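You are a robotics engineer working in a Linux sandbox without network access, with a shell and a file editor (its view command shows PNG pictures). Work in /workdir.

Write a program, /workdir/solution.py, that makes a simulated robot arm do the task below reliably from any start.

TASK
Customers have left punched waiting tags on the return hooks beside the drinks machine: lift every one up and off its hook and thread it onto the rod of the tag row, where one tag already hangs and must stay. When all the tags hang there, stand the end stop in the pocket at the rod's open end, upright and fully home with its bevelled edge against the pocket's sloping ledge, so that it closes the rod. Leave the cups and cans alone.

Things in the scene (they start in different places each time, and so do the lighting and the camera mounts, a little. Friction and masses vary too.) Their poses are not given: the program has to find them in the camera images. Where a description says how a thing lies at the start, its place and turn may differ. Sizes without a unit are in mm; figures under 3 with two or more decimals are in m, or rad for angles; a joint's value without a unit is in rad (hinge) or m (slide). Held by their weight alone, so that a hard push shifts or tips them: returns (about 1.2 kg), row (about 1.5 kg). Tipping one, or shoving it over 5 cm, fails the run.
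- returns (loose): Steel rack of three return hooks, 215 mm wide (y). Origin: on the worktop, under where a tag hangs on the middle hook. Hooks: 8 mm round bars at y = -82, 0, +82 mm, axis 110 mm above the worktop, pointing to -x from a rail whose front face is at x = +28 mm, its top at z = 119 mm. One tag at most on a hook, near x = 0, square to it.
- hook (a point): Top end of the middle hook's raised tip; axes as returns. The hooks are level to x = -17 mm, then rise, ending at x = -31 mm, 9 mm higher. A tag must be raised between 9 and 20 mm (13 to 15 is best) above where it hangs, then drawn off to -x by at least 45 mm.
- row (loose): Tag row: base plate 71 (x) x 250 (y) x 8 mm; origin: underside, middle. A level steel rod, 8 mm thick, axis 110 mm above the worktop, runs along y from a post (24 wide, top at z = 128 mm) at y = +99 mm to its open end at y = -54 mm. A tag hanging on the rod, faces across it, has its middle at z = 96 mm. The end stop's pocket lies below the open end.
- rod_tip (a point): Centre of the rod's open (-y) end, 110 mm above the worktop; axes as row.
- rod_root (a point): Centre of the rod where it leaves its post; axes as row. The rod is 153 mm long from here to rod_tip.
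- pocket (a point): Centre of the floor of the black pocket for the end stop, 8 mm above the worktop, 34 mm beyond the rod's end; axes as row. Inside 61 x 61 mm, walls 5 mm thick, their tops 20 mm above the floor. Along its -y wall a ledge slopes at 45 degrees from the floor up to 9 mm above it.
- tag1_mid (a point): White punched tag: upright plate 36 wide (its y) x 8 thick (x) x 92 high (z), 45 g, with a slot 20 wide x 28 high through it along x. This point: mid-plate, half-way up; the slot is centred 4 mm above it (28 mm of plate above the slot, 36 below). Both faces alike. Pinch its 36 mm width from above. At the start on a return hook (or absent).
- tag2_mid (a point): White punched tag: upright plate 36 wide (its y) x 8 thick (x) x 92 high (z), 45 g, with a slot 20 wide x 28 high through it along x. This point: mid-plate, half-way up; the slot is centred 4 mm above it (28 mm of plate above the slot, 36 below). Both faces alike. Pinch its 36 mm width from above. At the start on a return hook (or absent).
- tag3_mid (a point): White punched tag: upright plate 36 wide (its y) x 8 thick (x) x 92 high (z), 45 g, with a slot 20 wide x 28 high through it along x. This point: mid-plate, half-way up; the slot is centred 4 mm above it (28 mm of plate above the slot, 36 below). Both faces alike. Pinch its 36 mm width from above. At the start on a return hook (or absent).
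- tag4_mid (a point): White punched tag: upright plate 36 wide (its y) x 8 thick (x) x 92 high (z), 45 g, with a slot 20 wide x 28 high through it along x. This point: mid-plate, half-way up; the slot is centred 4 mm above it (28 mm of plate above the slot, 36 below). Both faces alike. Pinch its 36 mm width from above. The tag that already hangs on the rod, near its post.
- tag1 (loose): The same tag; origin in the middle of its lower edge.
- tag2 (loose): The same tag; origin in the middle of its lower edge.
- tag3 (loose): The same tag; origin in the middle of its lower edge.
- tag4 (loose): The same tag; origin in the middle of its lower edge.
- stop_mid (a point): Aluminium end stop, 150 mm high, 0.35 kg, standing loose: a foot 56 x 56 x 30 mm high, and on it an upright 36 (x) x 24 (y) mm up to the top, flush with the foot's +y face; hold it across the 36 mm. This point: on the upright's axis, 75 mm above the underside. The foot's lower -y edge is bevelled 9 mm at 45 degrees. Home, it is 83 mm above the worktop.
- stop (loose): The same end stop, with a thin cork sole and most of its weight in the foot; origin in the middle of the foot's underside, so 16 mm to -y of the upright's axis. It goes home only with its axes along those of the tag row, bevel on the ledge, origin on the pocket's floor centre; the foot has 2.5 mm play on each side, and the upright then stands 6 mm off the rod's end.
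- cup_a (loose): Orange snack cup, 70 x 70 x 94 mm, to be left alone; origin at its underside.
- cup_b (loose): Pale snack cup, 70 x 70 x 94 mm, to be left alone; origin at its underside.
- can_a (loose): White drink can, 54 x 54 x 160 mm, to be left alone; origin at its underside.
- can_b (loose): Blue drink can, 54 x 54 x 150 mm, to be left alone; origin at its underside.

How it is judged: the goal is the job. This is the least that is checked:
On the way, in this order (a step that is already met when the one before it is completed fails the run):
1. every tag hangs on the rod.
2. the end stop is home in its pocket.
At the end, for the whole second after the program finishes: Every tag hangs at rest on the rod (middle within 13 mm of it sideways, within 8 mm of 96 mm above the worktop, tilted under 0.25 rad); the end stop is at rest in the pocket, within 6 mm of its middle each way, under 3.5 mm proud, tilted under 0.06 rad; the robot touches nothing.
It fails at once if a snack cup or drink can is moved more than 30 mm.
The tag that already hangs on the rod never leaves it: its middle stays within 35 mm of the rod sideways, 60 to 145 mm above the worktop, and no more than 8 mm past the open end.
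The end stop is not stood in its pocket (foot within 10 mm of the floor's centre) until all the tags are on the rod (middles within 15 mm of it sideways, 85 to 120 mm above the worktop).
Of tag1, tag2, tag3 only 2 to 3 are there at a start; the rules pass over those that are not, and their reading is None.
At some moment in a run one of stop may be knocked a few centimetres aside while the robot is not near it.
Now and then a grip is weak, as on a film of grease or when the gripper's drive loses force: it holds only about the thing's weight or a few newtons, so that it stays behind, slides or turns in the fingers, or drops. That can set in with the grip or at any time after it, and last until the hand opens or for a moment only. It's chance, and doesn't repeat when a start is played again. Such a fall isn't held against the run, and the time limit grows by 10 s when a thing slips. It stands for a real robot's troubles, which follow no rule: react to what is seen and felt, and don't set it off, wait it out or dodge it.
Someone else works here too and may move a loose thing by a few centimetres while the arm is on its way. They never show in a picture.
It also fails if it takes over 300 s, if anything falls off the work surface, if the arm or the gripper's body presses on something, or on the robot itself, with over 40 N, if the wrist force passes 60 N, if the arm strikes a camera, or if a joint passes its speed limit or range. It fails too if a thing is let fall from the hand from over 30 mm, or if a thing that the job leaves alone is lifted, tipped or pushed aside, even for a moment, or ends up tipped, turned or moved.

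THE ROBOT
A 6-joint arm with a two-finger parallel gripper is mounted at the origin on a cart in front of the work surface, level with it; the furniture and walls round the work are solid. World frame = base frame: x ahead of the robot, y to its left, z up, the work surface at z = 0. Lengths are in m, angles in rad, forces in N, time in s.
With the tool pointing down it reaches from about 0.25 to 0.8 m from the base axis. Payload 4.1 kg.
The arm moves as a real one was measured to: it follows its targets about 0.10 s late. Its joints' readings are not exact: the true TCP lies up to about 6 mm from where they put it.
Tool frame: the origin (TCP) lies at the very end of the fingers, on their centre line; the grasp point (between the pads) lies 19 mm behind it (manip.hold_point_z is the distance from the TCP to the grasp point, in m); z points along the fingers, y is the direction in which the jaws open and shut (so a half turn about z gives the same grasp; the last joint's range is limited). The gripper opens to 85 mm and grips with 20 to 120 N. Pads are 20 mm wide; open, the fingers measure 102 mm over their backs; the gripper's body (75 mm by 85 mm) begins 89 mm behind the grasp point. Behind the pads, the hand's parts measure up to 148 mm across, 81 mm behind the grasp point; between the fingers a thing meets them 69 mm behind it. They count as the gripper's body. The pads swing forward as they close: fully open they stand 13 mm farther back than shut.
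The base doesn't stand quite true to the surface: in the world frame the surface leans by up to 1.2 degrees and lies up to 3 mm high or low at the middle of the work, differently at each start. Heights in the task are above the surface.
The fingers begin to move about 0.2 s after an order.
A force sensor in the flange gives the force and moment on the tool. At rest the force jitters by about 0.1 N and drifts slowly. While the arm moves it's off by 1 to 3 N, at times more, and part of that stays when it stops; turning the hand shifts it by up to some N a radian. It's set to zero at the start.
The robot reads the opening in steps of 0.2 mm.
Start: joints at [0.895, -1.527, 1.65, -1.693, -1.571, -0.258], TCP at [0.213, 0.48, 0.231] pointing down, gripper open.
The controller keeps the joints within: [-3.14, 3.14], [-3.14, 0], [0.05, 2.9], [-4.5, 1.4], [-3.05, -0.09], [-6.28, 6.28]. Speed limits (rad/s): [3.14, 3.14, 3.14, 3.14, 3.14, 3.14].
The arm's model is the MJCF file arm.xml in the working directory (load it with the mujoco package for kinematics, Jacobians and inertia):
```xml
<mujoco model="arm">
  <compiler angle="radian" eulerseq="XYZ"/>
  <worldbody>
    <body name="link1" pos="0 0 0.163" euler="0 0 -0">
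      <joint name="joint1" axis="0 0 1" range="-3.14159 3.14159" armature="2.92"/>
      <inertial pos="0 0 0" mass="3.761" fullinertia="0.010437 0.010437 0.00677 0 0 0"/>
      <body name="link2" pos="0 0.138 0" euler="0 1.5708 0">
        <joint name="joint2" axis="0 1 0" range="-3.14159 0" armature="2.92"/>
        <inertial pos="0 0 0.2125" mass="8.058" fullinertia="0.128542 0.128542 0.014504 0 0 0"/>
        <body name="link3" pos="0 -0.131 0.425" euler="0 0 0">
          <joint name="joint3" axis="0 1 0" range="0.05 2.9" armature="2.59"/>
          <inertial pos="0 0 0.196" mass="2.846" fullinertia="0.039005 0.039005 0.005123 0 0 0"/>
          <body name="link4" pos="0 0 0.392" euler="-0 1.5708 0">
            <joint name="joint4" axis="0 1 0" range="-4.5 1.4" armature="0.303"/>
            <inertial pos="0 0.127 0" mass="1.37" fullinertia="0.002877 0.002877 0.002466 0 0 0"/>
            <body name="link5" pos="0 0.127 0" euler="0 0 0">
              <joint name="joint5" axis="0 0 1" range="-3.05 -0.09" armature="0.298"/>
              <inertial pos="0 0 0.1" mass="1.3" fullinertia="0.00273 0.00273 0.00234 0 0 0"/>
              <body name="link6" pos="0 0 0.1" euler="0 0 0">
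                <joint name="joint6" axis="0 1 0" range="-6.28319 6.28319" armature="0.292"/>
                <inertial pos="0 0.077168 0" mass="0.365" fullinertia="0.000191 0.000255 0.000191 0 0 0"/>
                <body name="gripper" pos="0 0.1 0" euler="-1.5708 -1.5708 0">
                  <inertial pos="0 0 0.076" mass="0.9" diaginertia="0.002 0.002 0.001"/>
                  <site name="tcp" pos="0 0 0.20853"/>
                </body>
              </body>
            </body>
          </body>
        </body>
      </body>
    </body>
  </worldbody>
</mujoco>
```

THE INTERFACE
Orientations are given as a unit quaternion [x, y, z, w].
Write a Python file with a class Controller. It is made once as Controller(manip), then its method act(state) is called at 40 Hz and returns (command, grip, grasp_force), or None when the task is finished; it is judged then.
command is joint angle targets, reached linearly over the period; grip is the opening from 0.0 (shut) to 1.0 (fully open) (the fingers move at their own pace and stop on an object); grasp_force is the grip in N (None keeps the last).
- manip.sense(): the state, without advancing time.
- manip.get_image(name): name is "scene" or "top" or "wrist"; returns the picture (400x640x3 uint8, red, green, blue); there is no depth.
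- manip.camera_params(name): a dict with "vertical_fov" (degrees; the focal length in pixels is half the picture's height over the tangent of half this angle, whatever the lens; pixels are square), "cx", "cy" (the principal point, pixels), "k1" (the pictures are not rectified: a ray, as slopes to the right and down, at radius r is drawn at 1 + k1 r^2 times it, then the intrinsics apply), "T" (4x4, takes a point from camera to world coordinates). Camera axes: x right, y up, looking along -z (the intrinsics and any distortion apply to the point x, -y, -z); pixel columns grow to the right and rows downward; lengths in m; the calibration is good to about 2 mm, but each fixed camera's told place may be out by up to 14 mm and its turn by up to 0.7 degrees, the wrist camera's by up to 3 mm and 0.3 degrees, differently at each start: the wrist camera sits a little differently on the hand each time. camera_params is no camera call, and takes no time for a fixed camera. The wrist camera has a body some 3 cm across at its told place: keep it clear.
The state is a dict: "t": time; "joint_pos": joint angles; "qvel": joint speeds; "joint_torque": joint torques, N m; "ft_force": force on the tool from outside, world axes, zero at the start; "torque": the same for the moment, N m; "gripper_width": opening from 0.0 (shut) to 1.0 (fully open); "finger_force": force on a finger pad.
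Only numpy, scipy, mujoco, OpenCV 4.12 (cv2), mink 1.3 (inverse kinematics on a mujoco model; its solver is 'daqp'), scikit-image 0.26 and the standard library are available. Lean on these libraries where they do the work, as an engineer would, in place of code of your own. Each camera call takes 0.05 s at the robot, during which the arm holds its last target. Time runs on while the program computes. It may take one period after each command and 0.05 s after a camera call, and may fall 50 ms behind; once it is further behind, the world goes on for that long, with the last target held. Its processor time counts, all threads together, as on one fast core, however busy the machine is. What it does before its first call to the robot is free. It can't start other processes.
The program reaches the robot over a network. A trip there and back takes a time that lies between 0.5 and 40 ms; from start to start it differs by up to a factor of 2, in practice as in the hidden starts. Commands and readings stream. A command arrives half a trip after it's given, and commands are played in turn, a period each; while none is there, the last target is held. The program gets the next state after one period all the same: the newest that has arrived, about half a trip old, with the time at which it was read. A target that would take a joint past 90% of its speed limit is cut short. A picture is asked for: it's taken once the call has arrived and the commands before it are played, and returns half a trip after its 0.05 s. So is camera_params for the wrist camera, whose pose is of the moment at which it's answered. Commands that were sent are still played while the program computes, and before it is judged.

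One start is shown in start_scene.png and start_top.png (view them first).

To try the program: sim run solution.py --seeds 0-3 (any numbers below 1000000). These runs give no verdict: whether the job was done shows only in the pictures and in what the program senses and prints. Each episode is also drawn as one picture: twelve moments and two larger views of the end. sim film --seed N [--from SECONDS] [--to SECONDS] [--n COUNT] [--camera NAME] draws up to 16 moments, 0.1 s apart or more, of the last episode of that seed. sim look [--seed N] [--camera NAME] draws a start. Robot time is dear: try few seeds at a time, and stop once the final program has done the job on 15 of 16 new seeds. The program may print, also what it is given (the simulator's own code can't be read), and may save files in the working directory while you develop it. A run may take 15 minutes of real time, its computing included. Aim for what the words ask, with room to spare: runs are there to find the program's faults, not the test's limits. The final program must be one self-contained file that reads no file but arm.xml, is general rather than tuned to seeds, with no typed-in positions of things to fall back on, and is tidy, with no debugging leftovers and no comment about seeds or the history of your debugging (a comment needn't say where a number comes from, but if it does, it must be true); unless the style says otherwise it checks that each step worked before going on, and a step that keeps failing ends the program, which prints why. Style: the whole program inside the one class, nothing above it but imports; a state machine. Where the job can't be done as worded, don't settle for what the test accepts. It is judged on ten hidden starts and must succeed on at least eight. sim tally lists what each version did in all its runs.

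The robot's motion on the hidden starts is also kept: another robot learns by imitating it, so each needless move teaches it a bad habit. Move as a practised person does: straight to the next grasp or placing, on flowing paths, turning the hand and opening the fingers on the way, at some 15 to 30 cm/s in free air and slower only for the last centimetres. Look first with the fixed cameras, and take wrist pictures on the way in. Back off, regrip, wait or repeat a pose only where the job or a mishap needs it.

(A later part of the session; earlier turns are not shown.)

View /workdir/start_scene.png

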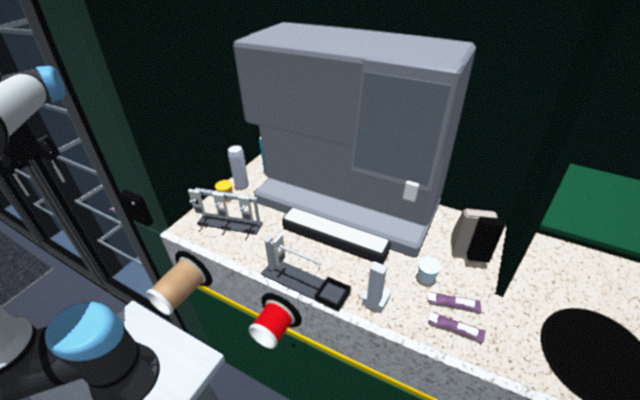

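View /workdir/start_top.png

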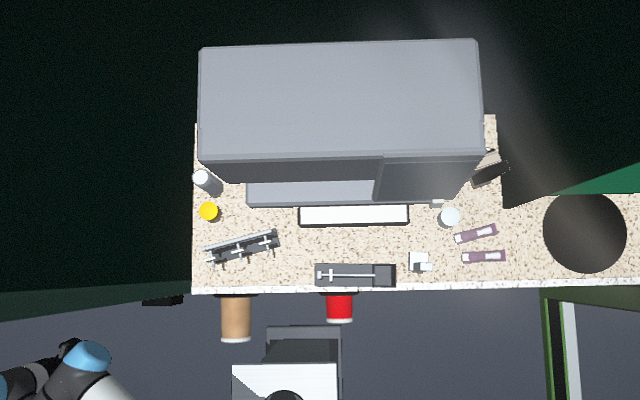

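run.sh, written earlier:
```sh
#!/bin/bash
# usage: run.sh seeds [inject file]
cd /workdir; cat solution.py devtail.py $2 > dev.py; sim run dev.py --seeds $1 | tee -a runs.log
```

```bash
cd /workdir && wc -l solution.py && cat -n solution.py | sed -n 1,520p
```

```bash
cd /workdir && cat t9.py show.py devtail.py inj_drop.py run.sh; ls data | head -50; sim tally
```

```text
1023 solution.py
     1	import itertools
     2	
     3	import cv2
     4	import mink
     5	import mujoco
     6	import numpy as np
     7	from scipy.interpolate import CubicHermiteSpline
     8	from scipy.spatial.transform import Rotation
     9	from skimage.feature import peak_local_max
    10	
    11	
    12	class Controller:
    13	    """Moves the waiting tags from the return hooks to the rod, then closes the rod with the end stop.
    14	
    15	    A state machine. Each state is a generator that yields once per control period and returns the
    16	    next state; `act` also switches state when the grip weakens or is lost, or the hand bumps into
    17	    something. Things are found by fitting their outlines to the pictures: the top camera gives the
    18	    layout and the wrist camera the final poses. Poses are 4x4 matrices in the world frame. A tag's
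    19	    origin is its middle, and its -x face is the one that goes towards the rod's post.
    20	    """
    21	
    22	    PERIOD = 0.025
    23	    EXPOSURE = 0.05
    24	    FAST, NEAR, CREEP = 0.28, 0.13, 0.011
    25	    ACCELERATION = 1.1
    26	    FULL_OPENING, OPENING, NARROW_OPENING = 0.085, 0.058, 0.050
    27	    WIDTH = 0.036
    28	    SQUEEZE = 30.0
    29	    MAX_SETBACKS = 4
    30	
    31	    # Furniture: the hand passes the side wall's corner at y = WALL_CLEAR and keeps short of the machine.
    32	    WALL_CLEAR = 0.23
    33	    WORKTOP_FRONT, MACHINE_FRONT = 0.36, 0.58
    34	
    35	    HAND_PARTS = ("left finger", "right finger", "palm")
    36	    HOOKS = {"left tag": 0.082, "middle tag": 0.0, "right tag": -0.082}
    37	    HANG, HOOK_LIFT, SLOT_LIFT = 0.096, 0.0145, 0.009
    38	    ROD_PLACES = (0.038, 0.013, -0.012)
    39	    ROD_TIP = -0.054
    40	    POCKET, POCKET_DEPTH = (0.0, -0.088, 0.008), 0.020
    41	    MAX_HAND_LEAN, MAX_TAG_LEAN = np.radians(60), np.radians(32)
    42	
    43	    # Log brightness of a material's top face against the worktop's, and its warmth, log(R*R / (G*B)).
    44	    TONES = {"worktop": (0.0, 0.26), "plate": (-0.65, -0.10), "black": (-1.6, -0.03), "steel": (-0.05, -0.03),
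    45	             "white": (0.1, 0.04), "label": (-0.5, -0.03), "finger": (-0.5, 0.0), "linkage": (np.nan, np.nan)}
    46	    CELL = 0.005
    47	    TONE_SCALE = np.array([0.5, 0.15])
    48	
    49	    # How far a fit may stray: standard deviations along and about the thing's own x, y and z.
    50	    ON_PLAN = (0.01, 0.01, 0.001, 0.002, 0.002, 0.1)
    51	    STANDING = (0.01, 0.01, 0.005, 0.01, 0.01, 0.05)
    52	    SETTLED = (0.004, 0.004, 0.002, 0.005, 0.005, 0.02)
    53	    HANGING = (0.004, 0.003, 0.001, 0.03, 0.03, 0.06)
    54	    LOOSE = (0.006, 0.006, 0.006, 0.12, 0.12, 0.12)
    55	    TAG_IN_HAND = (0.003, 0.002, 0.005, 0.01, 0.06, 0.04)
    56	    STOP_IN_HAND = (0.002, 0.003, 0.004, 0.02, 0.008, 0.02)
    57	    GOOD_FIT, FAIR_FIT = 0.38, 0.29
    58	
    59	    def __init__(self, manip):
    60	        self.manip = manip
    61	        self.arm = mink.Configuration(mujoco.MjModel.from_xml_path("arm.xml"))
    62	        self.arm_data = mujoco.MjData(self.arm.model)
    63	        self.tcp_task = mink.FrameTask("tcp", "site", position_cost=1.0, orientation_cost=0.3)
    64	        self.build_scene()
    65	        self.poses, self.riders = {}, {"returns": [], "row": []}
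    66	        self.subject = self.held = self.in_hand = None
    67	        self.threaded, self.setbacks, self.layout_is_rough = [], {}, True
    68	        self.cameras = {name: manip.camera_params(name) for name in ("top", "scene", "wrist")}
    69	        self.state = manip.sense()
    70	        self.arm.update(self.state["joint_pos"])
    71	        self.mount = np.linalg.inv(self.hand()) @ self.cameras["wrist"]["T"]
    72	        self.goal, self.strokes = self.coordinates(self.hand()), []
    73	        self.opening, self.firm = self.FULL_OPENING, False
    74	        self.force = np.array(self.state["ft_force"])
    75	        self.guard(None)
    76	        self.enter(self.survey)
    77	
    78	    # ---------------------------------------------------------------- the state machine
    79	
    80	    def act(self, state):
    81	        self.state = state
    82	        self.force = 0.5 * (self.force + state["ft_force"])
    83	        was_firm, self.firm = self.firm, state["finger_force"] > 0.7 * self.SQUEEZE
    84	        if self.held and self.width() < self.WIDTH - 0.008:
    85	            self.enter(self.lost_hold)
    86	        elif self.force_limit and np.linalg.norm(self.push()) > self.force_limit:
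    87	            self.enter(self.bumped)
    88	        elif self.held and self.on_slip and was_firm and not self.firm:
    89	            self.enter(self.on_slip)
    90	        while True:
    91	            try:
    92	                next(self.routine)
    93	                return self.joint_targets(), self.opening / self.FULL_OPENING, self.SQUEEZE
    94	            except StopIteration as finished:
    95	                if finished.value is None:
    96	                    return None
    97	                self.enter(finished.value)
    98	
    99	    def enter(self, state):
   100	        self.routine = state()
   101	
   102	    def guard(self, limit, resume=None, on_slip=None):
   103	        """From now on a change in wrist force above `limit` is a bump; work goes on at `resume` after a mishap."""
   104	        self.force_limit, self.force_zero, self.resume, self.on_slip = limit, self.force, resume, on_slip
   105	
   106	    def retry(self, reason, state):
   107	        """The state to go on with after a setback, or None, which ends the program, if it keeps recurring."""
   108	        reason = f"{self.subject or 'survey'}: {reason}"
   109	        self.setbacks[reason] = self.setbacks.get(reason, 0) + 1
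   110	        if self.setbacks[reason] > self.MAX_SETBACKS:
   111	            print(f"Giving up after {self.setbacks[reason]} times, {reason}")
   112	            return None
   113	        print(f"{self.state['t']:.1f} s, {reason}")
   114	        return state
   115	
   116	    def next_job(self):
   117	        waiting = [tag for tag in self.HOOKS if tag in self.riders["returns"]]
   118	        self.subject = waiting[0] if waiting else "stop"
   119	        return self.reach_tag if waiting else self.reach_stop
   120	
   121	    # ---------------------------------------------------------------- states: the tags
   122	
   123	    def survey(self):
   124	        """Find everything with the fixed cameras and the wrist camera's true seat on the hand, and set off."""
   125	        yield
   126	        top = self.fixed_view("top")
   127	        if not self.find_layout(top):
   128	            return self.retry("the row, the rack and the stop were not all found", self.survey)
   129	        self.subject = self.first_tag([top, self.fixed_view("scene")])
   130	        self.calibrate_mount(self.wrist_view())
   131	        past_wall = self.coordinates(self.hover_over(self.subject))
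   132	        past_wall[:3] = self.goal[0], min(self.goal[1], self.WALL_CLEAR), self.goal[2]
   133	        self.opening = self.OPENING
   134	        yield from self.go(self.pose_of(past_wall), lead=0.4)
   135	        return self.reach_tag
   136	
   137	    def reach_tag(self):
   138	        """Come over the next tag and measure it, and see which hooks still carry one."""
   139	        self.opening = self.OPENING
   140	        self.guard(20.0, self.let_go)
   141	        yield from self.go(self.hover_over(self.subject), lead=0.03)
   142	        view = self.wrist_view()
   143	        rough = self.poses["returns"]
   144	        if not self.track("returns", view):
   145	            return self.retry("the rack is not in sight", self.survey_again)
   146	        if self.layout_is_rough:
   147	            for name in ("row", "stop"):
   148	                self.shift([name], self.poses["returns"] @ np.linalg.inv(rough) @ self.poses[name])
   149	            self.layout_is_rough = False
   150	        self.check_hooks(view)
   151	        return self.grasp if self.subject in self.riders["returns"] else self.next_job()
   152	
   153	    def grasp(self):
   154	        """Line up with the tag or the stop, come down round it and close."""
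   155	        self.guard(10.0, self.let_go)
   156	        yield from self.go(self.hover_over(self.subject), lead=0.2)
   157	        yield from self.go(self.grasp_pose(self.subject), self.NEAR, lead=0.12)
   158	        if not (yield from self.take_hold()):
   159	            return self.retry("the fingers did not close on it", self.let_go)
   160	        return self.lift_stop if self.subject == "stop" else self.unhook
   161	
   162	    def unhook(self):
   163	        """Raise the tag over the hook's tip, see that it came along, and draw it off."""
   164	        self.guard(None)
   165	        along = self.held_in("returns")[0, 3]
   166	        raised = self.on_hook(self.held, along, self.HOOK_LIFT)
   167	        for _ in range(3):
   168	            yield from self.carry(raised, self.NEAR)
   169	            yield from self.wait(0.05)
   170	            seen = self.check_hold(self.wrist_view())
   171	            secure = seen and self.firm and self.in_hand[2, 3] < 0.024
   172	            if not secure or abs(self.held_in("returns")[2, 3] - self.HANG - self.HOOK_LIFT) < 0.003:
   173	                break
   174	        else:
   175	            secure = False
   176	        if not secure and self.held_in("returns")[0, 3] > -0.020:
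   177	            if seen:
   178	                yield from self.carry(self.on_hook(self.held, along, 0.003), self.NEAR)
   179	            self.riders["returns"].append(self.held)
   180	            return self.retry("it is slipping on the hook", self.let_go)
   181	        self.guard(5.0, self.unhook, self.slipping)
   182	        yield from self.carry(self.on_hook(self.held, min(along, -0.050), self.HOOK_LIFT), 0.16, lead=0.12)
   183	        return self.bring_tag
   184	
   185	    def bring_tag(self):
   186	        """Carry the tag over everything to the rod's open end, and measure the row on the way down."""
   187	        self.guard(20.0, self.bring_tag)
   188	        yield from self.rise(0.215, lead=0.45)
   189	        yield from self.carry(self.offered(self.ROD_TIP - 0.024, 0.115), lead=0.08)
   190	        view = self.wrist_view()
   191	        if not self.track("row", view):
   192	            return self.retry("the row is not in sight", self.survey_again)
   193	        if not self.check_hold(view):
   194	            return self.retry("it cannot be made out in the fingers", self.bring_tag)
   195	        self.guard(10.0, self.bring_tag)
   196	        yield from self.carry(self.offered(self.ROD_TIP - 0.024, 0.115), lead=0.25)
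   197	        yield from self.carry(self.offered(self.ROD_TIP - 0.020, self.SLOT_LIFT), 0.22)
   198	        return self.thread
   199	
   200	    def thread(self):
   201	        """Line the slot up with the rod, slide the tag along it and lower it onto it."""
   202	        yield from self.wait(0.025)
   203	        view = self.wrist_view()
   204	        if not (self.track("row", view, close=True) and self.check_hold(view)):
   205	            return self.retry("the slot and the rod cannot be made out", self.thread)
   206	        place = self.ROD_PLACES[len(self.threaded)]
   207	        along = (self.held_in("row") @ [0, 0, 0.004, 1])[1]
   208	        self.guard(5.0, self.thread, self.slipping)
   209	        yield from self.carry(self.offered(along, self.SLOT_LIFT), self.NEAR, lead=0.15)
   210	        yield from self.carry(self.offered(place, self.SLOT_LIFT), self.NEAR, lead=0.2)
   211	        yield from self.carry(self.offered(place, 0.003), self.NEAR, lead=0.1)
   212	        return self.release_tag
   213	
   214	    def release_tag(self):
   215	        """Open, see that the tag hangs on the rod, and rise clear of it."""
   216	        leaning = abs(self.goal[4]) > 0.35
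   217	        yield from self.open_fingers()
   218	        if not leaning and self.hangs_on_rod(self.wrist_view(), self.ROD_PLACES[len(self.threaded)], 0.012):
   219	            yield from self.rise(0.172, lead=0.25)
   220	            return self.next_job()
   221	        return self.find_tag
   222	
   223	    # ---------------------------------------------------------------- states: the end stop
   224	
   225	    def reach_stop(self):
   226	        """Come over the stop and measure it."""
   227	        self.opening = self.OPENING
   228	        self.guard(20.0, self.let_go)
   229	        hover = self.hover_over("stop")
   230	        yield from self.go(hover, lead=0.03)
   231	        view = self.wrist_view()
   232	        if not self.track("stop", view):
   233	            return self.retry("it is not in sight", self.survey_again)
   234	        if self.stop_is_home():
   235	            return self.finish
   236	        moved = np.linalg.inv(hover) @ self.hover_over("stop")
   237	        if np.linalg.norm(moved[:3, 3]) > 0.06 or moved[0, 0] < np.cos(0.8):
   238	            return self.retry("it has been moved", self.reach_stop)
   239	        return self.grasp
   240	
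   241	    def lift_stop(self):
   242	        """Lift the stop off the worktop and see that it came along."""
   243	        standing, grasped = self.poses["stop"], self.in_hand
   244	        self.guard(25.0, self.let_go)
   245	        yield from self.carry(standing @ self.frame((0, 0, 0.030)), 0.2, lead=0.03)
   246	        seen = self.check_hold(self.wrist_view())
   247	        if seen and self.firm and np.linalg.norm((self.in_hand - grasped)[:3, 3]) < 0.012:
   248	            return self.bring_stop
   249	        yield from self.carry(standing @ self.frame((0, 0, 0.004)), self.NEAR if seen else 2 * self.CREEP)
   250	        return self.retry("it slipped as it was lifted", self.let_go)
   251	
   252	    def bring_stop(self):
   253	        """Carry the stop, as high as the things on the way ask, to just over the pocket."""
   254	        self.guard(12.0, self.bring_stop, self.stop_slipping)
   255	        height = self.clear_height()
   256	        lifted = self.pose_of(self.goal) @ self.in_hand
   257	        lifted[2, 3] = self.worktop_height(lifted) + height
   258	        yield from self.carry(lifted, lead=0.4)
   259	        if height > 0.1:
   260	            yield from self.carry(self.in_pocket(height, 0.012), lead=0.08)
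   261	            view = self.wrist_view()
   262	            if not self.track("row", view):
   263	                return self.retry("the row is not in sight", self.survey_again)
   264	            self.check_hold(view)
   265	            yield from self.carry(self.in_pocket(height, 0.005), lead=0.25)
   266	        yield from self.carry(self.in_pocket(self.POCKET_DEPTH + 0.018, 0.002))
   267	        return self.seat_stop
   268	
   269	    def seat_stop(self):
   270	        """Line the foot up with the pocket and lower it, creeping past the rim and onto the floor."""
< truncated lines 272-274 >
...    if not (self.track("row", view, close=True) and self.check_hold(view)):
   274	            return self.retry("the foot and the pocket cannot be made out", self.seat_stop)
   275	        sole = self.held_in("row")[2, 3] - self.POCKET[2]
   276	        self.guard(20.0, self.seat_stop, self.slipping)
   277	        rim = self.POCKET_DEPTH
   278	        for height, speed in ((rim + 0.004, 0.06), (rim - 0.003, self.CREEP), (0.004, 0.035), (-0.006, self.CREEP)):
   279	            if height < sole and (yield from self.touch(self.in_pocket(height, 0.0005) @ np.linalg.inv(self.in_hand), speed, 5.0)):
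   280	                break
   281	        if self.held_in("row")[2, 3] - self.POCKET[2] < 0.007:
   282	            return self.release_stop
   283	        self.guard(None)
   284	        yield from self.carry(self.in_pocket(rim + 0.010, 0.002), self.NEAR)
   285	        return self.retry("it caught on the pocket", self.seat_stop)
   286	
   287	    def release_stop(self):
   288	        """Open and see that the stop is home."""
   289	        yield from self.open_fingers()
   290	        view = self.wrist_view()
   291	        self.fit(["row"], view, self.SETTLED)
   292	        if self.fit(["stop"], view, self.STANDING) > self.FAIR_FIT and self.stop_is_home():
   293	            return self.finish
   294	        return self.retry("it is not home", self.let_go)
   295	
   296	    def finish(self):
   297	        yield from self.rise(0.185)
   298	        print(f"Done at {self.state['t']:.1f} s: {len(self.threaded)} tags threaded and the stop is home.")
   299	
   300	    # ---------------------------------------------------------------- states: mishaps
   301	
   302	    def bumped(self):
   303	        """Stop, and give way a little to the force."""
   304	        resume, away = self.resume, self.frame(0.005 * self.unit(self.push()))
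   305	        self.guard(None)
   306	        self.halt()
   307	        yield from self.go(away @ self.hand(), self.NEAR)
   308	        yield from self.wait(0.2)
   309	        return self.retry("it bumped into something", resume)
   310	
   311	    def slipping(self):
   312	        """The grip weakened in a close fit: stop there, and go on from a fresh look."""
   313	        resume = self.resume
   314	        self.guard(None)
   315	        self.halt()
   316	        yield from self.wait(0.25)
   317	        self.check_hold(self.wrist_view())
   318	        return self.retry("the grip weakened", resume)
   319	
   320	    def stop_slipping(self):
   321	        """The grip on the stop weakened on the way: see how far it slid, so as to carry it that much higher."""
   322	        self.brake()
   323	        yield from self.travel()
   324	        self.check_hold(self.wrist_view())
   325	        return self.retry("the grip weakened", self.bring_stop)
   326	
   327	    def let_go(self):
   328	        """Open and back off upwards, to look and grasp afresh."""
   329	        yield from self.open_fingers()
   330	        yield from self.rise(0.165, lead=0.1)
   331	        return self.reach_stop if self.subject == "stop" else self.reach_tag
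   332	
   333	    def lost_hold(self):
   334	        """The fingers have shut on nothing: note where the thing should have come down."""
   335	        fallen = self.hand() @ self.in_hand
   336	        self.held, self.opening = None, self.OPENING
   337	        self.guard(None)
   338	        self.brake()
   339	        yield from self.travel()
   340	        if self.subject != "stop":
   341	            self.poses[self.subject] = fallen
   342	            return self.retry("it fell from the fingers", self.find_tag)
   343	        self.poses["stop"] = self.frame((*fallen[:2, 3], self.worktop_height(fallen)), np.arctan2(fallen[1, 0], fallen[0, 0]))
   344	        return self.retry("it fell from the fingers", self.let_go)
   345	
   346	    def survey_again(self):
   347	        """Draw back out of the top camera's sight of the worktop and find the layout afresh."""
   348	        resume = self.resume
   349	        yield from self.rise(0.26, lead=0.2)
   350	        yield from self.go(self.frame((0.28, min(self.goal[1], 0.15), self.goal[2]), *self.goal[3:]))
   351	        if not self.find_layout(self.fixed_view("top")):
   352	            return self.retry("the row, the rack and the stop were not all found", self.survey_again)
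   353	        return resume
   354	
   355	    def find_tag(self):
   356	        """Look down on where the tag left the fingers: it may hang on the rod or its hook, or lie somewhere."""
   357	        tag, last = self.subject, self.poses[self.subject]
   358	        self.opening = self.OPENING
   359	        self.guard(20.0, self.find_tag)
   360	        yield from self.rise(0.19, lead=0.2)
   361	        turn = 0.5 * (self.setbacks.get(f"{tag}: it cannot be found", 0) % 3)
   362	        spot = (np.clip(last[0, 3] + 0.04, 0.40, self.MACHINE_FRONT - 0.09), min(last[1, 3], 0.18), self.worktop_height(last) + 0.19)
   363	        yield from self.go(self.frame(spot, np.pi - turn, roll=np.pi))
   364	        yield from self.wait(0.15)
   365	        view = self.wrist_view()
   366	        for name in ("row", "returns", "stop"):
   367	            if np.linalg.norm(self.poses[name][:2, 3] - spot[:2]) < 0.22:
   368	                self.track(name, view)
   369	        nearest = self.ROD_PLACES[len(self.threaded)]
   370	        if self.hangs_on_rod(view, (nearest + self.ROD_TIP) / 2 + 0.006, (nearest - self.ROD_TIP) / 2 + 0.004):
   371	            return self.next_job()
   372	        self.check_hooks(view)
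   373	        if tag in self.riders["returns"]:
   374	            return self.reach_tag
   375	        if self.locate_fallen(view, last):
   376	            return self.pick_up
   377	        self.poses[tag] = last
   378	        return self.retry("it cannot be found", self.find_tag)
   379	
   380	    def pick_up(self):
   381	        """Pinch a fallen tag across its width, feeling for whatever it lies on."""
   382	        tag = self.subject
   383	        self.opening = self.NARROW_OPENING
   384	        self.guard(10.0, self.find_tag)
   385	        for distance in (0.10, 0.05):
   386	            target = self.fallen_grasp()
   387	            if target is None:
   388	                return self.retry("there is no room to grasp it", self.find_tag)
   389	            above = target @ self.frame((0, 0, -distance))
   390	            if distance > 0.05:
   391	                yield from self.go(self.frame((0, 0, max(self.goal[2] - above[2, 3], 0))) @ above, lead=0.2)
   392	            yield from self.go(above, self.NEAR)
   393	            yield from self.wait(0.1)
   394	            seen = self.poses[tag]
   395	            if self.locate([tag], self.wrist_view(), [seen], (0.008, 0.008, 0.008), [0], 0.002, self.LOOSE) < self.FAIR_FIT:
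   396	                self.poses[tag] = seen
   397	        target = target @ self.frame((np.linalg.inv(target) @ self.poses[tag] - np.linalg.inv(target) @ seen)[:3, 3])
   398	        yield from self.go(target @ self.frame((0, 0, -0.04)), self.NEAR, lead=0.1)
   399	        yield from self.go(target @ self.frame((0, 0, -0.003)), 0.06)
   400	        self.guard(None)
   401	        if (yield from self.touch(target @ self.frame((0, 0, 0.016)), self.CREEP, 3.0)):
   402	            yield from self.go(self.hand() @ self.frame((0, 0, -0.0018)), self.NEAR)
   403	        if not (yield from self.take_hold()):
   404	            yield from self.open_fingers()
   405	            return self.retry("the fingers did not close on it", self.find_tag)
   406	        self.guard(20.0, self.bring_tag)
   407	        yield from self.go(self.hand() @ self.frame((0, 0, -0.06)), self.NEAR)
   408	        self.check_hold(self.wrist_view())
   409	        return self.bring_tag if self.lean(self.in_hand) < self.MAX_HAND_LEAN + self.MAX_TAG_LEAN else self.lay_down
   410	
   411	    def lay_down(self):
   412	        """Put a tag that cannot be threaded as it is held flat on a free spot, to take it again from there."""
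   413	        flat = self.free_spot()
   414	        if flat is None:
   415	            print(f"Giving up, {self.subject}: there is no room to lay it down")
   416	            return None
   417	        self.guard(12.0, self.lay_down)
   418	        yield from self.rise(0.21, lead=0.2)
   419	        yield from self.carry(self.frame((0, 0, 0.19)) @ flat, lead=0.1)
   420	        yield from self.carry(self.frame((0, 0, 0.02)) @ flat, self.NEAR)
   421	        self.guard(None)
   422	        yield from self.touch(flat @ np.linalg.inv(self.in_hand), self.CREEP, 3.0)
   423	        yield from self.open_fingers()
   424	        return self.retry("laid down to be taken again", self.find_tag)
   425	
   426	    # ---------------------------------------------------------------- places for the hand and the things
   427	
   428	    def grasp_pose(self, name):
   429	        """The hand across a thing's 36 mm width, with the camera over the hooks' tips or clear of the machine."""
   430	        if name != "stop":
   431	            upright = self.poses["returns"].copy()
   432	            upright[:3, 3] = self.poses[name][:3, 3]
   433	            return upright @ self.frame((0, 0, 0.004), np.pi, roll=np.pi)
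   434	        pose = self.poses["stop"] @ self.frame((0, 0.016, 0.104), np.pi / 2, roll=np.pi)
   435	        if pose[0, 0] > 0 and pose[0, 3] + 0.13 * pose[0, 0] > self.MACHINE_FRONT - 0.02:
   436	            return pose @ self.frame(yaw=np.pi)
   437	        return pose
   438	
   439	    def hover_over(self, name):
   440	        return self.grasp_pose(name) @ self.frame((0, 0, -0.058))
   441	
   442	    def on_hook(self, tag, along=0.0, lift=0.0):
   443	        return self.poses["returns"] @ self.frame((along, self.HOOKS[tag], self.HANG + lift))
   444	
   445	    def on_rod(self, along, lift=0.0):
   446	        return self.poses["row"] @ self.frame((0, along, self.HANG + lift), -np.pi / 2)
   447	
   448	    def in_pocket(self, height, back):
   449	        return self.poses["row"] @ self.frame(np.add(self.POCKET, (0, -back, height)))
   450	
   451	    def held_in(self, name):
   452	        """The held thing's pose in another thing's axes, once the hand has reached its goal."""
   453	        return np.linalg.inv(self.poses[name]) @ self.pose_of(self.goal) @ self.in_hand
   454	
   455	    def worktop_height(self, pose):
   456	        """The height of the worktop under a pose, taking it as the plane that the row stands on."""
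   457	        normal, origin = self.poses["row"][:3, 2], self.poses["row"][:3, 3]
   458	        return origin[2] - normal[:2] @ (pose[:2, 3] - origin[:2]) / normal[2]
   459	
   460	    @staticmethod
   461	    def lean(in_hand):
   462	        """How far the hand leans from a held tag's top towards its +x face."""
   463	        return np.arctan2(-in_hand[2, 0], -in_hand[2, 2])
   464	
   465	    def offered(self, along, lift):
   466	        """The held tag at the rod: upright, or tilted about its slot as far as the hand cannot lean."""
   467	        lean = self.lean(self.in_hand)
   468	        tilt = lean - np.clip(lean, -0.4, self.MAX_HAND_LEAN)
   469	        slot = self.frame((0, 0, 0.004))
   470	        lift += 0.7 * abs(tilt) * max(self.SLOT_LIFT - lift, 0) + 0.001 * abs(np.sign(tilt))
   471	        return self.on_rod(along, lift) @ slot @ self.frame(pitch=-tilt) @ np.linalg.inv(slot)
   472	
   473	    def stop_is_home(self):
   474	        error = np.linalg.inv(self.in_pocket(0, 0)) @ self.poses["stop"]
   475	        return np.abs(error[:2, 3]).max() < 0.005 and abs(error[2, 3]) < 0.006 and np.trace(error[:3, :3]) > 1 + 2 * np.cos(0.1)
   476	
   477	    def clear_height(self):
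   478	        """How high the stop's sole must be to pass, turning as it may, straight from where it is to the pocket."""
   479	        path = np.linspace((self.pose_of(self.goal) @ self.in_hand)[:3, 3], self.in_pocket(0, 0.012)[:3, 3], 40)
   480	        rack, row = ((path - self.poses[name][:3, 3]) @ self.poses[name][:3, :3] for name in ("returns", "row"))
   481	        if ((abs(row[:, 0]) < 0.08) & (abs(row[:, 1] - 0.04) < 0.115)).any():
   482	            return 0.165
   483	        if ((abs(rack[:, 0] - 0.005) < 0.10) & (abs(rack[:, 1]) < 0.165)).any():
   484	            return 0.142
   485	        return 0.050
   486	
   487	    def fallen_grasp(self):
   488	        """The best hand pose with room round it that pinches a fallen tag, fingertips at its upper face; or None."""
   489	        options = []
   490	        for flip, side, lean, along in itertools.product((0, np.pi), (0, np.pi), np.radians(np.arange(0, 141, 10)), (0.028, 0.014, 0, -0.016, -0.03)):
   491	            tag = self.poses[self.subject] @ self.frame(yaw=flip)
   492	            hand = tag @ self.frame((0, 0, along), pitch=lean) @ self.frame(yaw=np.pi + side, roll=np.pi) @ self.frame((0, 0, -0.004))
   493	            tilt = np.arccos(np.clip(-hand[2, 2], -1, 1))
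   494	            if tilt < np.radians(36):
   495	                cost = lean + 0.5 * tilt + 0.2 * side + 10 * (0.028 - along) + 3 * (lean > self.MAX_HAND_LEAN + self.MAX_TAG_LEAN - 0.03)
   496	                options.append((cost, tag, hand))
   497	        for _, tag, hand in sorted(options, key=lambda option: option[0]):
   498	            if self.has_room(hand):
   499	                self.poses[self.subject] = tag
   500	                return hand
   501	        return None
   502	
   503	    def free_spot(self):
   504	        """The nearest place for the held tag to lie flat with room for the hand and its own length; or None."""
   505	        here = self.hand()[:3, 3]
   506	        spots = [np.array([x, y, 0]) for x in np.arange(0.42, self.MACHINE_FRONT - 0.05, 0.02) for y in here[1] + np.arange(-0.4, 0.41, 0.02)]
   507	        for spot in sorted(spots, key=lambda spot: np.linalg.norm(spot - here)):
   508	            spot[2] = self.worktop_height(self.frame(spot)) + 0.003
   509	            for yaw in np.arange(4) * np.pi / 2:
   510	                flat = self.frame(spot, yaw, pitch=-np.pi / 2)
   511	                stations = (flat @ self.frame((0.002, 0, along)) @ self.frame(pitch=-np.pi / 2) for along in (-0.05, -0.025, 0, 0.025, 0.05))
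   512	                if all(self.has_room(hand) for hand in stations) and self.has_room(self.frame((0, 0, 0.01)) @ flat @ np.linalg.inv(self.in_hand)):
   513	                    return flat
   514	        return None
   515	
   516	    def has_room(self, hand):
   517	        """Whether the hand, narrowly open, clears the furniture and the other things at a pose and on the way to it."""
   518	        fixtures = [geom for name in self.poses if name not in (self.subject, *self.HAND_PARTS) for geom in self.geoms[name]]
   519	        for back in (0.0, 0.04, 0.10):
   520	            pose = hand @ self.frame((0, 0, -back))
```

```text
from show import *
import glob,time
c=ctl(); c.held=None; c.setbacks={}; cam=pickle.load(open('data/p0_0_921.pkl','rb'))['top'][1]; out=[]; S=[]; REF={}
base=c.locate
def loc(names,*a,**k):
    r=base(names,*a,**k); sc[names[0]]=r; return r
c.locate=loc
P0=[pickle.load(open(f,'rb'))['top'] for f in sorted(glob.glob('data/p0*'))]
items=[('p0',*p) for p in P0]+[('s20',load(2514)['views'][0]['im'],load(2514)['views'][0]['cam'])]+[(f[5:8],cv2.imread(f)[:,:,::-1].copy(),cam) for f in sorted(glob.glob('tops/*'))]
for name,im,cm in items:
    c.poses={}; c.riders={}; sc={}; v=c.make_view(im,cm,cm['T']); t=time.time(); ok=c.find_layout(v); t=time.time()-t
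    o=cv2.resize(im[:,:,::-1],None,fx=1.1,fy=1.1)
    for n,col in (('row',(0,255,0)),('returns',(0,0,255)),('stop',(255,0,0))):
        for q in c.project(v,c.outline([n],v)[0]): o[int(min(q[1]*1.1+.5,439)),int(min(q[0]*1.1+.5,703))]=col
    for q in c.project(v,c.clutter): o[int(np.clip(q[1]*1.1+.5,0,439)),int(np.clip(q[0]*1.1+.5,0,703))]=(255,0,255)
    o=o[205:345,190:540].copy(); cv2.putText(o,name,(2,14),0,.5,(0,255,255),1); out.append(o); S.append(list(sc.values())+[c.poses['stop'][0,3],t])
    ref=REF.setdefault(len(S),c.poses['stop'][:2,3]); 
    if min(sc.values())<.46 or c.poses['stop'][0,3]>.575: print(name,ok,{k:round(float(x),2) for k,x in sc.items()})
sheet(out[18:84],6,'a0.png'); sheet(out[84:],6,'a1.png'); S=np.array(S); print(S.min(0),S.mean(0),S.max(0))
import sys,pickle,numpy as np,cv2
from solution import Controller as C
np.set_printoptions(precision=2,suppress=True,linewidth=170)
def load(n): return pickle.load(open(f'/workdir/data/r{n}.pkl','rb'))
def ctl():
    import mink,mujoco
    c=C.__new__(C); c.build_scene(); c.poses={}; c.riders={'row':[],'returns':[]}
    c.arm=mink.Configuration(mujoco.MjModel.from_xml_path('arm.xml')); c.arm_data=mujoco.MjData(c.arm.model); return c
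def view(c,r):
    v=c.make_view(r['im'],r['cam'],r['pose']); v['hand']=r['pose']@np.linalg.inv(r['mount']); return v
def dots(c,v,names,im,z):
    p,n,k=c.outline(names,v)
    if len(p)<2: return
    px=c.project(v,p); o,w=c.find_edges(v,px,n,k,3); s=(w*np.exp(-.5*(o/.9)**2)).max(1)
    for q,a in zip(px,s): cv2.circle(im,tuple(np.round(((q+.5)*z-.5)*8).astype(int)),8,(0,int(255*a),int(255*(1-a))),-1,cv2.LINE_AA,3)
def overlay(c,r,z=2,crop=(120,520)):
    v=view(c,r); im=cv2.resize(r['im'][:,:,::-1],None,fx=z,fy=z,interpolation=cv2.INTER_CUBIC)
    last={f[0][0]:f for f in r['fits']}
    for names,P,sc in last.values(): c.poses=P; dots(c,v,names,im,z)
    im=im[:,int(crop[0]*z):int(crop[1]*z)].copy(); cv2.putText(im,f"{r['t']:.1f} {r['state']}",(5,20),0,.7,(0,255,255),2); return im
def sheet(ims,cols,name):
    ims=ims+[ims[0]*0]*(-len(ims)%cols); cv2.imwrite(name,np.vstack([np.hstack(ims[i:i+cols]) for i in range(0,len(ims),cols)]))
if __name__=='__main__':
    D=load(sys.argv[1])
    if len(sys.argv)==2: print('\n'.join(D['ev']))
    else:
        c=ctl(); sheet([overlay(c,D['views'][int(i)],1.6,(150,550)) for i in sys.argv[2:]],3,'a0.png')

_Base = Controller
import pickle, os, time, traceback
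class Controller(_Base):
    def __init__(s, manip):
        s.D = {'log': [], 'views': [], 'ev': []}; s.depth = 0; s.name=''
        _Base.__init__(s, manip)
    def say(s, *a):
        line = f"{s.state['t']:.2f} " + ' '.join(map(str, a)); s.D['ev'].append(line)
    def enter(s, st):
        s.name = st.__name__; s.say('>>', st.__name__, s.subject); _Base.enter(s, st)
    def make_view(s, image, camera, pose):
        v = _Base.make_view(s, image, camera, pose)
        s.D['views'].append(dict(im=image, cam=camera, pose=pose, t=s.state['t'], state=s.name, before=dict(s.poses), held=s.held, in_hand=s.in_hand, riders={k:list(x) for k,x in s.riders.items()}, subject=s.subject, mount=s.mount.copy(), width=s.width(), fits=[]))
        v['rec'] = s.D['views'][-1]
        return v
    def note(s, names, view, r, t0):
        P = s.poses[names[0]]; ref = np.eye(4); rn = 'world'
        if names[0] == s.held or 'finger' in names[0]: ref = view['hand']@s.frame(roll=np.pi); rn = 'hand'
        elif names[0] in s.HOOKS: rn = 'row' if s.name in ('release_tag','find_tag','pick_up') else 'returns'; ref = s.poses[rn]
        T = np.linalg.inv(ref) @ P
        s.say('   v%d' % (len(s.D['views']) - 1), names[0], 'score %.2f' % r, rn, '[%.1f %.1f %.1f]' % tuple(T[:3, 3] * 1000), '[%.1f %.1f %.1f]' % tuple(Rotation.from_matrix(T[:3, :3]).as_euler('ZYX', degrees=True)), '%.0f ms' % ((time.process_time() - t0) * 1000))
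        view['rec']['fits'].append((names, dict(s.poses), r))
    def fit(s, names, view, *a, **k):
        t0 = time.process_time(); r = _Base.fit(s, names, view, *a, **k)
        if not s.depth: s.note(names, view, r, t0)
        return r
    def locate(s, names, view, *a, **k):
        t0 = time.process_time(); s.depth += 1; r = _Base.locate(s, names, view, *a, **k); s.depth -= 1
        if not s.depth: s.note(names, view, r, t0)
        return r
    def act(s, st):
        try:
            out = _Base.act(s, st)
        except Exception:
            traceback.print_exc(); print(traceback.format_exc()); out = None
        if out is not None and hasattr(s, 'inject'): out = s.inject(st, out)
        s.D['log'].append((st, out, s.name, s.force_limit, s.push()))
        if out is None or st['t'] > 200:
            top = s.manip.get_image('top'); s.D['end'] = (top, s.manip.get_image('scene'), s.manip.get_image('wrist'))
            f = '/workdir/data/r%d.pkl' % os.getpid(); pickle.dump(s.D, open(f, 'wb')); print('saved', f)
            return None
        return out

def _inject(s, st, out):
    """Development only: open the fingers for a moment on each tag's first carry."""
    if not hasattr(s, 'plan'): s.plan = {}; s.until = 0; s.rng = np.random.default_rng(os.getpid())
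    if s.name == 'bring_tag' and s.held and s.held not in s.plan: s.plan[s.held] = st['t'] + s.rng.uniform(0.45, 1.8)
    if s.held and st['t'] > s.plan.get(s.held, 1e9):
        s.plan[s.held] = 1e9; s.until = st['t'] + 0.25; s.say('INJECT'); print('inject', st['t'])
    return (out[0], 0.47, out[2]) if st['t'] < s.until else out
Controller.inject = _inject
#!/bin/bash
# usage: run.sh seeds [inject file]
cd /workdir; cat solution.py devtail.py $2 > dev.py; sim run dev.py --seeds $1 | tee -a runs.log
p0_0_921.pkl
p0_10_1547.pkl
p0_11_1550.pkl
p0_12_1553.pkl
p0_13_1556.pkl
p0_14_1581.pkl
p0_15_1584.pkl
p0_16_1587.pkl
p0_17_1594.pkl
p0_1_922.pkl
p0_2_1482.pkl
p0_3_1480.pkl
p0_4_1489.pkl
p0_5_1488.pkl
p0_6_1515.pkl
p0_7_1521.pkl
p0_8_1518.pkl
p0_9_1524.pkl
p1_0_1222.pkl
p1_1_1223.pkl
r1727.pkl
r1884.pkl
r1888.pkl
r1889.pkl
r1891.pkl
r1922.pkl
r1930.pkl
r1933.pkl
r1941.pkl
r2384.pkl
r2385.pkl
r2386.pkl
r2388.pkl
r2428.pkl
r2436.pkl
r2512.pkl
r2513.pkl
r2514.pkl
r2516.pkl
version 1, probe0.py: 2 runs, on seeds 0-1; peak wrist force 0 N, highest fall 0 mm, largest shift of a thing to be left alone 0 mm
version 2, probe1.py: 2 runs, on seeds 0-1; peak wrist force 3 N, highest fall 0 mm, largest shift of a thing to be left alone 0 mm
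version 3, probe0.py: 16 runs, on seeds 2-17; peak wrist force 0 N, highest fall 0 mm, largest shift of a thing to be left alone 0 mm
version 4, dev.py: 1 runs, on seeds 1; peak wrist force 13 N, highest fall 1 mm, largest shift of a thing to be left alone 1 mm
version 5, dev.py: 8 runs, on seeds 2-9; peak wrist force 18 N, highest fall 2 mm, largest shift of a thing to be left alone 0 mm
version 6, dev.py: 6 runs, on seeds 10-15; peak wrist force 15 N, highest fall 0 mm, largest shift of a thing to be left alone 0 mm
version 7, dev.py: 4 runs, on seeds 20-23; peak wrist force 2 N, highest fall 111 mm, largest shift of a thing to be left alone 9 mm
The program as it stands hasn't run.
```

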